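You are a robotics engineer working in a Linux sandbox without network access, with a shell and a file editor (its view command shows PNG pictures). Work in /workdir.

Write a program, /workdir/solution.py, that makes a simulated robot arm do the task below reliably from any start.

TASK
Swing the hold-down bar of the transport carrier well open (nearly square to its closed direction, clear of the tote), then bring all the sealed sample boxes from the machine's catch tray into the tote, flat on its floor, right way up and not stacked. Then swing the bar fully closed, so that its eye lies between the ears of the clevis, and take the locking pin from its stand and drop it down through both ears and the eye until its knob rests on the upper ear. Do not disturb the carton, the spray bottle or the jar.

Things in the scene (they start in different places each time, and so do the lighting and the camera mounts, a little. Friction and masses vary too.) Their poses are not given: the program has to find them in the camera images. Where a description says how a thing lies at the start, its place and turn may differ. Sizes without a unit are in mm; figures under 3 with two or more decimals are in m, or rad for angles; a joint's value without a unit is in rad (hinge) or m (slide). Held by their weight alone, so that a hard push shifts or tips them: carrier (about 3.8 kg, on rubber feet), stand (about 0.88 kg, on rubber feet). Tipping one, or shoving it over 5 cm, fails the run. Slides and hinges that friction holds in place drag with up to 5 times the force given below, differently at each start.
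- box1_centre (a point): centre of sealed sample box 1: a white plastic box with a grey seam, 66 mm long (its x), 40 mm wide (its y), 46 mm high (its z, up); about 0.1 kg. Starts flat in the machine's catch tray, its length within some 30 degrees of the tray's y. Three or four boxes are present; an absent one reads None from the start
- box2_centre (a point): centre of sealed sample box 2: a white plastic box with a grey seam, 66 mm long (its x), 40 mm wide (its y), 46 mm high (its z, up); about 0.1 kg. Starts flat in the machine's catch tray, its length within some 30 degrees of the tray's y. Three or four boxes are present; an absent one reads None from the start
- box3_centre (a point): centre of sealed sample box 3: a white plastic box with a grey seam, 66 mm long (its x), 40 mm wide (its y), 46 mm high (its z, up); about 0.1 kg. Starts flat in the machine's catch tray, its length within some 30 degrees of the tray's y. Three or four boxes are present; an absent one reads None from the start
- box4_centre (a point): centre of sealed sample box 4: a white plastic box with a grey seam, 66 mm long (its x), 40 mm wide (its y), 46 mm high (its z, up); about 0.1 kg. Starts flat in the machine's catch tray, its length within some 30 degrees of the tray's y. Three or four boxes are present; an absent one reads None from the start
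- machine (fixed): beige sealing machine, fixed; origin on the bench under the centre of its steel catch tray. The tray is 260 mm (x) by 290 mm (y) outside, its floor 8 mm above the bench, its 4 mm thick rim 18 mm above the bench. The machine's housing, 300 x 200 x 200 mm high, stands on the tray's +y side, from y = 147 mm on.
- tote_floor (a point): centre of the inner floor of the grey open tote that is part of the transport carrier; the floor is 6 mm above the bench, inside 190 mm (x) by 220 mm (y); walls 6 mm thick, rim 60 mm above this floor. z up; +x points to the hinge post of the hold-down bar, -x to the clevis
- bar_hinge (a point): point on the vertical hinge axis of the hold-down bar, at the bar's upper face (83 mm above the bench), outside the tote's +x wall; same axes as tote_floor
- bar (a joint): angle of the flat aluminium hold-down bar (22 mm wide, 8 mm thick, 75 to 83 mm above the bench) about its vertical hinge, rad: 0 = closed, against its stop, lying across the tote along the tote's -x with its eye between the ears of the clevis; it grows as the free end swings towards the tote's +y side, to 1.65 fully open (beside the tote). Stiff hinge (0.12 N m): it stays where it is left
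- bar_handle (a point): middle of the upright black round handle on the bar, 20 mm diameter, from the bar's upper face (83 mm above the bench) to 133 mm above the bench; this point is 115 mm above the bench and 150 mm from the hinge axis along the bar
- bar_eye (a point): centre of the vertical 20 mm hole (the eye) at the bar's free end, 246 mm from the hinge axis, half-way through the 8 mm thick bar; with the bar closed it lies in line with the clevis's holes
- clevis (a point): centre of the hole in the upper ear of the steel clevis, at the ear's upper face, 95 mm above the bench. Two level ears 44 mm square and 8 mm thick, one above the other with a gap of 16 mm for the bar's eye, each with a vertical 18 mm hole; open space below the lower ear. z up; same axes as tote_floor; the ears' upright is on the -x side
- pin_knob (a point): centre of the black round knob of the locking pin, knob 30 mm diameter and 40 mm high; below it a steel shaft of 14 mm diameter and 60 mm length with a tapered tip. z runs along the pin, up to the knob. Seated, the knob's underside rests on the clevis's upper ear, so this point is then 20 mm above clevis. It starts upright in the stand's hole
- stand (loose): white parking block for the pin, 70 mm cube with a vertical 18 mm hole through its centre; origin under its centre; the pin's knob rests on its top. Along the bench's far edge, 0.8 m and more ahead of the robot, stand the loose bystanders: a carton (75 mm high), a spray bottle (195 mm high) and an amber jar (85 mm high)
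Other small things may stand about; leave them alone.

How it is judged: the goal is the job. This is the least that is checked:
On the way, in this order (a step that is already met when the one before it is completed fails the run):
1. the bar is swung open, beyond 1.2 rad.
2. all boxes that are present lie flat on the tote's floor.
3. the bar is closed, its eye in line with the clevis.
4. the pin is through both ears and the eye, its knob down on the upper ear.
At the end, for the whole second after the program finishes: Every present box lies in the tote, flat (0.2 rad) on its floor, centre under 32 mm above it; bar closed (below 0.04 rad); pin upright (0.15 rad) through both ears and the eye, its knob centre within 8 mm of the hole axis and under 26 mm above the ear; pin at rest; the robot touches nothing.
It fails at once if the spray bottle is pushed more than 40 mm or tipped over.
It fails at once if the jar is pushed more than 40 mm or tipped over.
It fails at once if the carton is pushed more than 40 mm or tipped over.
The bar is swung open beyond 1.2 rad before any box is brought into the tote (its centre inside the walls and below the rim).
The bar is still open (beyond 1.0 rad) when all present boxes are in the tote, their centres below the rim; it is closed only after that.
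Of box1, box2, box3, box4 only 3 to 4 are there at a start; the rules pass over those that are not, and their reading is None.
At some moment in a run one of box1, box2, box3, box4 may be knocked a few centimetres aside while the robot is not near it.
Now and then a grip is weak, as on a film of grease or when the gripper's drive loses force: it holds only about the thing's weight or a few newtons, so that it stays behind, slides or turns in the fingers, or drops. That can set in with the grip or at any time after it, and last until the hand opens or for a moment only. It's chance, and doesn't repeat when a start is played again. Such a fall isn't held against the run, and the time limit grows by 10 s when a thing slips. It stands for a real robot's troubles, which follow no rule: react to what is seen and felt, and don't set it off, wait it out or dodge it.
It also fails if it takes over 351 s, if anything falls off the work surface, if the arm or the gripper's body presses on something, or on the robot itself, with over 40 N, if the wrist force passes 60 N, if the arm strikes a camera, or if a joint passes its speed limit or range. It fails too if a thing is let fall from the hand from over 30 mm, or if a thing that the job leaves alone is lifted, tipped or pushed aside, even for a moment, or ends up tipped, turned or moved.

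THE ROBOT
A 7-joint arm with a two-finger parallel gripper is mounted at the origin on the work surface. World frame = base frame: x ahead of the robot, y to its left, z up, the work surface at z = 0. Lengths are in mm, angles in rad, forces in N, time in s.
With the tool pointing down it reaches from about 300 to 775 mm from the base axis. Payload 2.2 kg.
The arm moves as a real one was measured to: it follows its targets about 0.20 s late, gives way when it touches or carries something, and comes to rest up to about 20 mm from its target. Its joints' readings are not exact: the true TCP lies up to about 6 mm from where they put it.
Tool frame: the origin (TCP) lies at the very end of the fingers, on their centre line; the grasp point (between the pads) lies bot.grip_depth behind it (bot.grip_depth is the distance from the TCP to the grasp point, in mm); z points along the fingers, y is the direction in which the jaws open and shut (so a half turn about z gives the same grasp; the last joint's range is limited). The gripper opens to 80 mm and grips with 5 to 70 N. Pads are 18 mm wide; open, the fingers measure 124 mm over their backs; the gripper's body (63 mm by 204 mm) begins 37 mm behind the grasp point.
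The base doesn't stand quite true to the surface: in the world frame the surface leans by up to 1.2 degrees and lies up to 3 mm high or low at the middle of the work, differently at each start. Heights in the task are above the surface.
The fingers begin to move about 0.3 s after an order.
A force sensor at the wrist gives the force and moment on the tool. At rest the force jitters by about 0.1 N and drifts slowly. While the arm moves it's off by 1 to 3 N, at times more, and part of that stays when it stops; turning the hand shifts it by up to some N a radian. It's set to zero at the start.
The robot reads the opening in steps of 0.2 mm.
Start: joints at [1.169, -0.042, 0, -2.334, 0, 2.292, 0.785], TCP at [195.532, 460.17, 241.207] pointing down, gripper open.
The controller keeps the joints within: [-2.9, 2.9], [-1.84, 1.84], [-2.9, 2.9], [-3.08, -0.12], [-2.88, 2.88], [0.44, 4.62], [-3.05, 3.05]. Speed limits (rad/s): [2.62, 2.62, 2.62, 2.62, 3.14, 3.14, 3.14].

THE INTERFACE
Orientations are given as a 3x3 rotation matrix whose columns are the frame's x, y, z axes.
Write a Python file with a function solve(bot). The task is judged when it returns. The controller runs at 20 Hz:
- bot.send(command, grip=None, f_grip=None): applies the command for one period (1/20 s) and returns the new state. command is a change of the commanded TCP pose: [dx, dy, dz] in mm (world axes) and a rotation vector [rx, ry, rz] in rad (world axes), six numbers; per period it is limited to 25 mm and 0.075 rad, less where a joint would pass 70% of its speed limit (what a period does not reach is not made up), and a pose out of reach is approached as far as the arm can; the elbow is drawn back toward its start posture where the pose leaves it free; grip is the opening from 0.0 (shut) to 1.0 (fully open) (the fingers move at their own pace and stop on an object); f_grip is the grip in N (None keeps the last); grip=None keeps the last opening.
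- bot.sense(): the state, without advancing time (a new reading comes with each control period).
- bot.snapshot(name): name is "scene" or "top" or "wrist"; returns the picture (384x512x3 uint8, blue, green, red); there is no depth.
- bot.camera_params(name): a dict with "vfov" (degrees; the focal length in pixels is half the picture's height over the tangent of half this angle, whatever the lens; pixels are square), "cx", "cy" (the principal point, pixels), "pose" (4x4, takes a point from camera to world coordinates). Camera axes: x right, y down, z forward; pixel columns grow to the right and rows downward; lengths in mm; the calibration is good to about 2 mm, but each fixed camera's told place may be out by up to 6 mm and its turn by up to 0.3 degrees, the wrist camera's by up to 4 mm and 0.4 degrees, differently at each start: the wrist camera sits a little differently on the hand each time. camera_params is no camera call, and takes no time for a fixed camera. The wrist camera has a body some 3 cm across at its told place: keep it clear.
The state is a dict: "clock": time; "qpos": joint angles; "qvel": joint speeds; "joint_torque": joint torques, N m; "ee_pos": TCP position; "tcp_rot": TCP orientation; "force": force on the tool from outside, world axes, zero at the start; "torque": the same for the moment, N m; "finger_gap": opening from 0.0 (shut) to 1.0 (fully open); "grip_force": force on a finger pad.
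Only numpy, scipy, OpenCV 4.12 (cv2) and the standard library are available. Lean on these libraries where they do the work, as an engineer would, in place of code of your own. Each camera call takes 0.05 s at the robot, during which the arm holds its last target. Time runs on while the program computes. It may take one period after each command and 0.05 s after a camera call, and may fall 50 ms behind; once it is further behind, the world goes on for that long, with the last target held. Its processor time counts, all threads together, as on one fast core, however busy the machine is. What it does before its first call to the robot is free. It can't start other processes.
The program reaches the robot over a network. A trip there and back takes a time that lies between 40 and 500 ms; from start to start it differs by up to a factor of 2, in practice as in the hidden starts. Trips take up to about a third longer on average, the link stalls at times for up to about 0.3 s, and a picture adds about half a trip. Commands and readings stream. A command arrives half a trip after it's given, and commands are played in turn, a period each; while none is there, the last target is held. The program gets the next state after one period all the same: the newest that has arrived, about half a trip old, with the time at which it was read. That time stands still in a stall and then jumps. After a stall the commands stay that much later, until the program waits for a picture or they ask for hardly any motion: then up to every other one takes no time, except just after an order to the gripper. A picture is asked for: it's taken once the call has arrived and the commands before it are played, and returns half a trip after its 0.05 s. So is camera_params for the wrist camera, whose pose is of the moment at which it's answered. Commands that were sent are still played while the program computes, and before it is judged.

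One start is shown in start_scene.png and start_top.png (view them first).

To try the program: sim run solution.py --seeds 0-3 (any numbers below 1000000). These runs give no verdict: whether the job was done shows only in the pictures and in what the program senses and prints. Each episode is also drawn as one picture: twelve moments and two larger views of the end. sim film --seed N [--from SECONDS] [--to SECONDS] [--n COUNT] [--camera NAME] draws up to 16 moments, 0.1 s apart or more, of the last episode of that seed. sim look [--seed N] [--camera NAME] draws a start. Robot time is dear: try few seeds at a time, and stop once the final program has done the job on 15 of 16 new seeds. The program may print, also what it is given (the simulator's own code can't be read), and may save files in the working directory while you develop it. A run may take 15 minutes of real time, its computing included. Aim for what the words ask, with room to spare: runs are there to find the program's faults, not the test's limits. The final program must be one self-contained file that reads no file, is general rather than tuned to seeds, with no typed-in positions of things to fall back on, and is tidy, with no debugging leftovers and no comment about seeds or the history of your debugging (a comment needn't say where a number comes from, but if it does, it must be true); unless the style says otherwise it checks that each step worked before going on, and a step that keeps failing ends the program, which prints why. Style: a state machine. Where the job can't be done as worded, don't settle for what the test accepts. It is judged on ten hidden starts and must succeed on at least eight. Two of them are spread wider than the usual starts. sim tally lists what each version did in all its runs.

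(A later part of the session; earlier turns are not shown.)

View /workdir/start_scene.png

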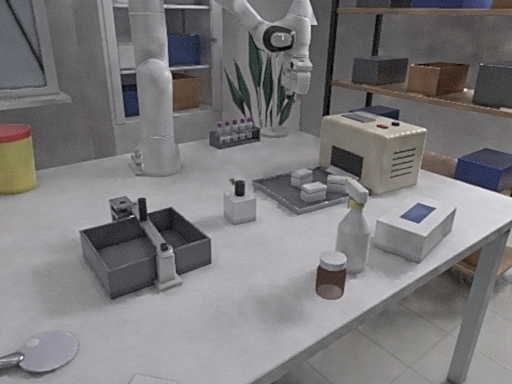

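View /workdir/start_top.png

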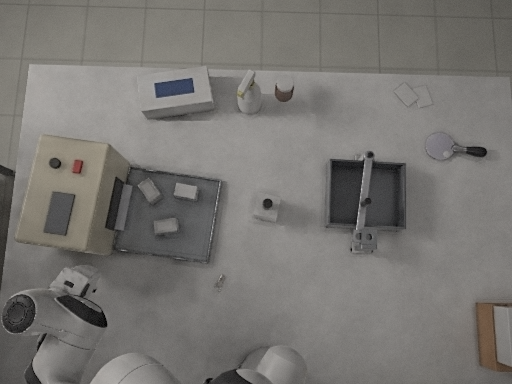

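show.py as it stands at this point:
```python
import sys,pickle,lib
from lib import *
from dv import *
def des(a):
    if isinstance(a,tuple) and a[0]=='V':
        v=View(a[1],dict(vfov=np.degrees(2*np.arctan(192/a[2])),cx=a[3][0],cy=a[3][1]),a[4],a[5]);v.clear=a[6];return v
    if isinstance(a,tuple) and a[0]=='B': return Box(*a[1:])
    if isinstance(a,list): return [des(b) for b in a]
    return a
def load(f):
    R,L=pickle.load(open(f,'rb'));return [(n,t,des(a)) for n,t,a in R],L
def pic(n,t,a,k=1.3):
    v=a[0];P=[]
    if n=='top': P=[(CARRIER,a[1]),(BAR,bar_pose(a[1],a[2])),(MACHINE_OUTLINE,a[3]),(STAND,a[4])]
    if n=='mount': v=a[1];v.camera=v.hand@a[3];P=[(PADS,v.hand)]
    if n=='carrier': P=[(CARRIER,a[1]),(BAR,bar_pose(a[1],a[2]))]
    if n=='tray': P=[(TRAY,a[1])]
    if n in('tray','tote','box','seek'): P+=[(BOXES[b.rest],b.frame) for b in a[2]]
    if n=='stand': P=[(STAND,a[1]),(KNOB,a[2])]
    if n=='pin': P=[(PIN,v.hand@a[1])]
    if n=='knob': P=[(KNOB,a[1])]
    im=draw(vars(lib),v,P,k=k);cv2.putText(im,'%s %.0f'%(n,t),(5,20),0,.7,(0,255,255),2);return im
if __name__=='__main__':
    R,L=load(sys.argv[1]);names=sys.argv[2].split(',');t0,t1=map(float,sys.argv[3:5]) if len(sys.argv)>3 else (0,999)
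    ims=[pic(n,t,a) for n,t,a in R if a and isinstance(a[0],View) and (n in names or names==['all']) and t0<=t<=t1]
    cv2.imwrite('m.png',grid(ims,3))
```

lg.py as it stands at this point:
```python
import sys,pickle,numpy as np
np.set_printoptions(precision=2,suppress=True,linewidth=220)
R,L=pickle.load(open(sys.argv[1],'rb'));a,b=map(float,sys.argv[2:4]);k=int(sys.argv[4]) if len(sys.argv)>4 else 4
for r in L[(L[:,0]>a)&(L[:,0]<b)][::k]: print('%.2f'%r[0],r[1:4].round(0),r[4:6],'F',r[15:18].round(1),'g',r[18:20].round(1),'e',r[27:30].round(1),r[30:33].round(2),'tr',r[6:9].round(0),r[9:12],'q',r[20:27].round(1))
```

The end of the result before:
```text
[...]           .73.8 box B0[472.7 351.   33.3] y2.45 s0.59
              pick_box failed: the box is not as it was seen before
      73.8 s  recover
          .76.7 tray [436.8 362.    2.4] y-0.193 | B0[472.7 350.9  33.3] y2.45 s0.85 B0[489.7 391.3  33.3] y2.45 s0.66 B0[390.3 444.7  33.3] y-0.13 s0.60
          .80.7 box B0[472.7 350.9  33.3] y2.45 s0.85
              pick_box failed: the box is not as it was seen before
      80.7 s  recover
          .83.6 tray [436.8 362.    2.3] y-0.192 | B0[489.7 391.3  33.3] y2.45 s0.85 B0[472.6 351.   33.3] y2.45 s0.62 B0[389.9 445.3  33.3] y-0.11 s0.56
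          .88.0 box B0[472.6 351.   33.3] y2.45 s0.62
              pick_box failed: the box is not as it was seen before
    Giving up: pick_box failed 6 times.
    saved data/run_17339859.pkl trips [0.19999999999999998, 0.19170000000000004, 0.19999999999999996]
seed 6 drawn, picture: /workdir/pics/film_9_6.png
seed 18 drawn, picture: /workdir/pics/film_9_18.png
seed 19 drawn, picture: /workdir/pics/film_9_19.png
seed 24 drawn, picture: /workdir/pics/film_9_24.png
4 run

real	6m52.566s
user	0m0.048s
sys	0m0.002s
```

```bash
cd /workdir; python3 - <<'E'
from show import *
def sel(f,*w):
    R,L=load('data/run_%s.pkl'%f);return [pic(*min([r for r in R if r[0]==n],key=lambda r:abs(r[1]-t))) for n,t in w]
cv2.imwrite('m.png',grid(sel('17339859',('tray',26),('box',53),('box',60))+sel('17599411',('tote',45),('tote',128),('knob',176),('pin',185),('lifted',159))+sel('17493127',('box',49)),3))
R,L=load('data/run_17339859.pkl')
cv2.imwrite('m2.png',np.hstack([cv2.resize(r[2][0].image,None,fx=2,fy=2,interpolation=2) for r in R if r[0] in('tray','box') and 49<r[1]<54]))
E
python3 lg.py data/run_17493127.pkl 73 84 5 | cut -c1-100
```

View /workdir/m.png

```text
73.10 [545. 297. 130.] [0.4 0. ] F [-0.3  0.1 -0.1] g [58.1  0. ] e [2.4 1.2 6.7] [ 0.01 -0.01  0.01
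73.35 [544. 297. 114.] [0.41 0.  ] F [ 0.1 -0.1  0. ] g [58.1  0. ] e [ 0.5  2.  -9.6] [ 0.01 -0.01 
73.60 [539. 298.  71.] [0.41 0.  ] F [0.3 0.2 1.2] g [58.1  0. ] e [ -3.8   2.8 -50.4] [ 0.01 -0.01 
73.85 [538. 298.  64.] [0.41 0.  ] F [-1.1  0.9  0.2] g [58.1  0. ] e [  0.8   2.1 -25.2] [ 0.01 -0.
74.10 [538. 298.  64.] [0.41 0.  ] F [ 0.   0.2 -0.9] g [58.1  0. ] e [4.7 2.6 3.3] [ 0.01 -0.01  0.
74.35 [538. 298.  64.] [0.41 0.  ] F [-0.2  0.   0.1] g [58.1  0. ] e [4.  2.6 3.8] [ 0.01 -0.01  0.
74.60 [538. 298.  64.] [0.41 0.  ] F [ 0.2 -0.4 -0.2] g [58.1  0. ] e [3.5 2.1 3.6] [ 0.01 -0.01  0.
74.85 [538. 298.  64.] [0.41 0.  ] F [-0.2  0.4 -0. ] g [58.1  0. ] e [2.2 1.3 2.9] [ 0. -0.  0.] tr
75.10 [538. 298.  59.] [0.41 0.  ] F [-0.3  0.2 -0.2] g [58.1  0. ] e [ 1.1  0.7 -2.7] [ 0. -0.  0.]
75.35 [538. 298.  44.] [0.41 0.  ] F [-0.4  0.   0. ] g [58.1  0. ] e [  0.5   0.4 -17.3] [-0.  0. -
75.60 [538. 298.  32.] [0.41 0.  ] F [-0.1 -0.4  0.2] g [58.1  0. ] e [  1.3   0.6 -20.2] [-0.  0. -
75.85 [538. 298.  31.] [0.41 0.  ] F [-0.3  0.4 -0.9] g [58.1  0. ] e [ 2.5  1.2 -6. ] [-0. -0. -0.]
76.10 [538. 298.  31.] [0.41 0.  ] F [-0.4 -0.3 -0.1] g [58.1  0. ] e [ 1.1  0.6 -0.4] [-0. -0. -0.]
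76.35 [538. 298.  31.] [0.41 0.  ] F [-0.1 -0.3  0.1] g [58.1  0. ] e [-0.8 -0.5 -1.6] [-0.  0. -0.]
76.60 [538. 298.  31.] [0.41 0.  ] F [ 0.2 -0.3  0.1] g [58.1  0. ] e [-1.3 -0.8 -1.7] [-0.  0.  0.]
76.85 [538. 298.  31.] [0.41 0.  ] F [-0.  -0.  -0.3] g [41.6  0. ] e [-1.3 -0.8 -1.5] [-0.  0.  0.]
77.10 [538. 298.  31.] [0.41 0.  ] F [-0.2 -0.3  0. ] g [39.7 11.9] e [-1.4 -0.8 -1.6] [-0.  0.  0.]
77.35 [538. 298.  31.] [0.41 0.  ] F [-0.3 -0.2  0.4] g [39.7  9.2] e [-1.4 -0.8 -1.5] [-0.  0.  0.]
77.60 [538. 298.  31.] [0.41 0.  ] F [-0.3 -0.4  0.6] g [39.7  9.2] e [-1.4 -0.8 -1.5] [-0.  0.  0.]
77.85 [538. 298.  31.] [0.41 0.  ] F [-0.4 -0.4  0.7] g [39.7  9.2] e [-1.4 -0.8 -1.5] [-0.  0.  0.]
78.10 [538. 298.  31.] [0.41 0.  ] F [-0.3 -0.3  0.5] g [39.7  9.2] e [-1.4 -0.8 -1.5] [-0.  0.  0.]
78.35 [538. 298.  31.] [0.41 0.  ] F [-0.2 -0.3  0.2] g [39.9  0. ] e [-1.4 -0.8 -1.5] [-0.  0.  0.]
78.60 [538. 298.  31.] [0.41 0.  ] F [ 0.2 -0.4  0.2] g [57.  0.] e [-1.4 -0.8 -1.5] [-0.  0.  0.] t
78.85 [538. 298.  31.] [0.41 0.  ] F [ 0.1 -0.2  0. ] g [58.1  0. ] e [-1.4 -0.8 -1.5] [-0.  0.  0.]
79.10 [538. 298.  31.] [0.41 0.  ] F [ 0.1 -0.1 -0.1] g [55.2  0. ] e [-1.4 -0.8 -1.5] [-0.  0.  0.]
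79.35 [538. 298.  31.] [0.41 0.  ] F [-0.3 -0.1  0. ] g [39.5 35. ] e [-1.4 -0.8 -1.5] [-0.  0.  0.]
79.60 [538. 298.  31.] [0.41 0.  ] F [-0.3 -0.4 -0. ] g [39.7  8.6] e [-1.4 -0.8 -1.4] [-0.  0.  0.]
79.85 [538. 298.  31.] [0.41 0.  ] F [-0.3 -0.4  0.2] g [39.7  8.6] e [-1.4 -0.8 -1.5] [-0.  0.  0.]
80.10 [538. 298.  31.] [0.41 0.  ] F [-0.2 -0.2  0.4] g [39.7  8.6] e [-1.4 -0.8 -1.5] [-0.  0.  0.]
80.35 [538. 298.  31.] [0.41 0.  ] F [-0.2 -0.3  0.5] g [39.7  8.6] e [-1.4 -0.8 -1.5] [-0.  0.  0.]
80.60 [538. 298.  31.] [0.41 0.  ] F [-0.2 -0.2  0.7] g [39.7  8.6] e [-1.4 -0.8 -1.5] [-0.  0.  0.]
80.85 [538. 298.  31.] [0.41 0.  ] F [-0.1 -0.2  0.1] g [46.7  0. ] e [-1.4 -0.8 -1.5] [-0.  0.  0.]
81.10 [538. 298.  31.] [0.41 0.  ] F [ 0.1  0.1 -0. ] g [57.9  0. ] e [-1.4 -0.9 -1.5] [-0.  0.  0.]
81.35 [538. 298.  31.] [0.41 0.  ] F [ 0.2  0.  -0.2] g [58.1  0. ] e [-1.4 -0.8 -1.5] [-0.  0.  0.]
81.60 [538. 298.  31.] [0.41 0.  ] F [ 0.2  0.  -0.1] g [46.4  0. ] e [-1.4 -0.8 -1.5] [-0.  0.  0.]
81.85 [538. 298.  31.] [0.41 0.  ] F [-0.3 -0.2  0.2] g [39.5 35. ] e [-1.4 -0.8 -1.5] [-0.  0.  0.]
82.10 [538. 298.  34.] [0.41 0.  ] F [-0.3 -0.2 -0. ] g [39.7 20.4] e [-1.5 -0.8  1.7] [-0.  0.  0.]
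82.35 [538. 298.  50.] [0.41 0.  ] F [-0.2 -0.1 -1.3] g [39.7 20.4] e [-1.6 -0.9 17.6] [-0.  0.  0.]
82.60 [538. 298.  60.] [0.41 0.  ] F [-0.4 -0.1 -1.9] g [39.7 20.4] e [-4.9 -2.7 24.4] [-0.01  0.01 
82.85 [538. 298.  62.] [0.41 0.  ] F [ 0.9 -0.3 -0.6] g [39.7 20.4] e [-8.2 -4.4 13.5] [-0.01  0.02 
83.06 [538. 298.  87.] [0.41 0.  ] F [-0.3  0.3 -1. ] g [39.7 20.4] e [-8.7 -4.8 34. ] [-0.01  0.02 
83.35 [539. 298. 124.] [0.41 0.  ] F [ 0.4 -0.1 -1.8] g [39.7 20.4] e [-8.5 -4.8 63.1] [-0.01  0.02 
83.60 [553. 267. 145.] [0.38 0.  ] F [ 0.2  0.3 -1.7] g [39.7 20.4] e [  4.3 -36.3  51.8] [-0.    0.
83.84 [585. 200. 145.] [0.32 0.  ] F [-1.1  2.2 -0.4] g [39.7 20.4] e [ 32.  -96.8  15.4] [ 0.    0.
```

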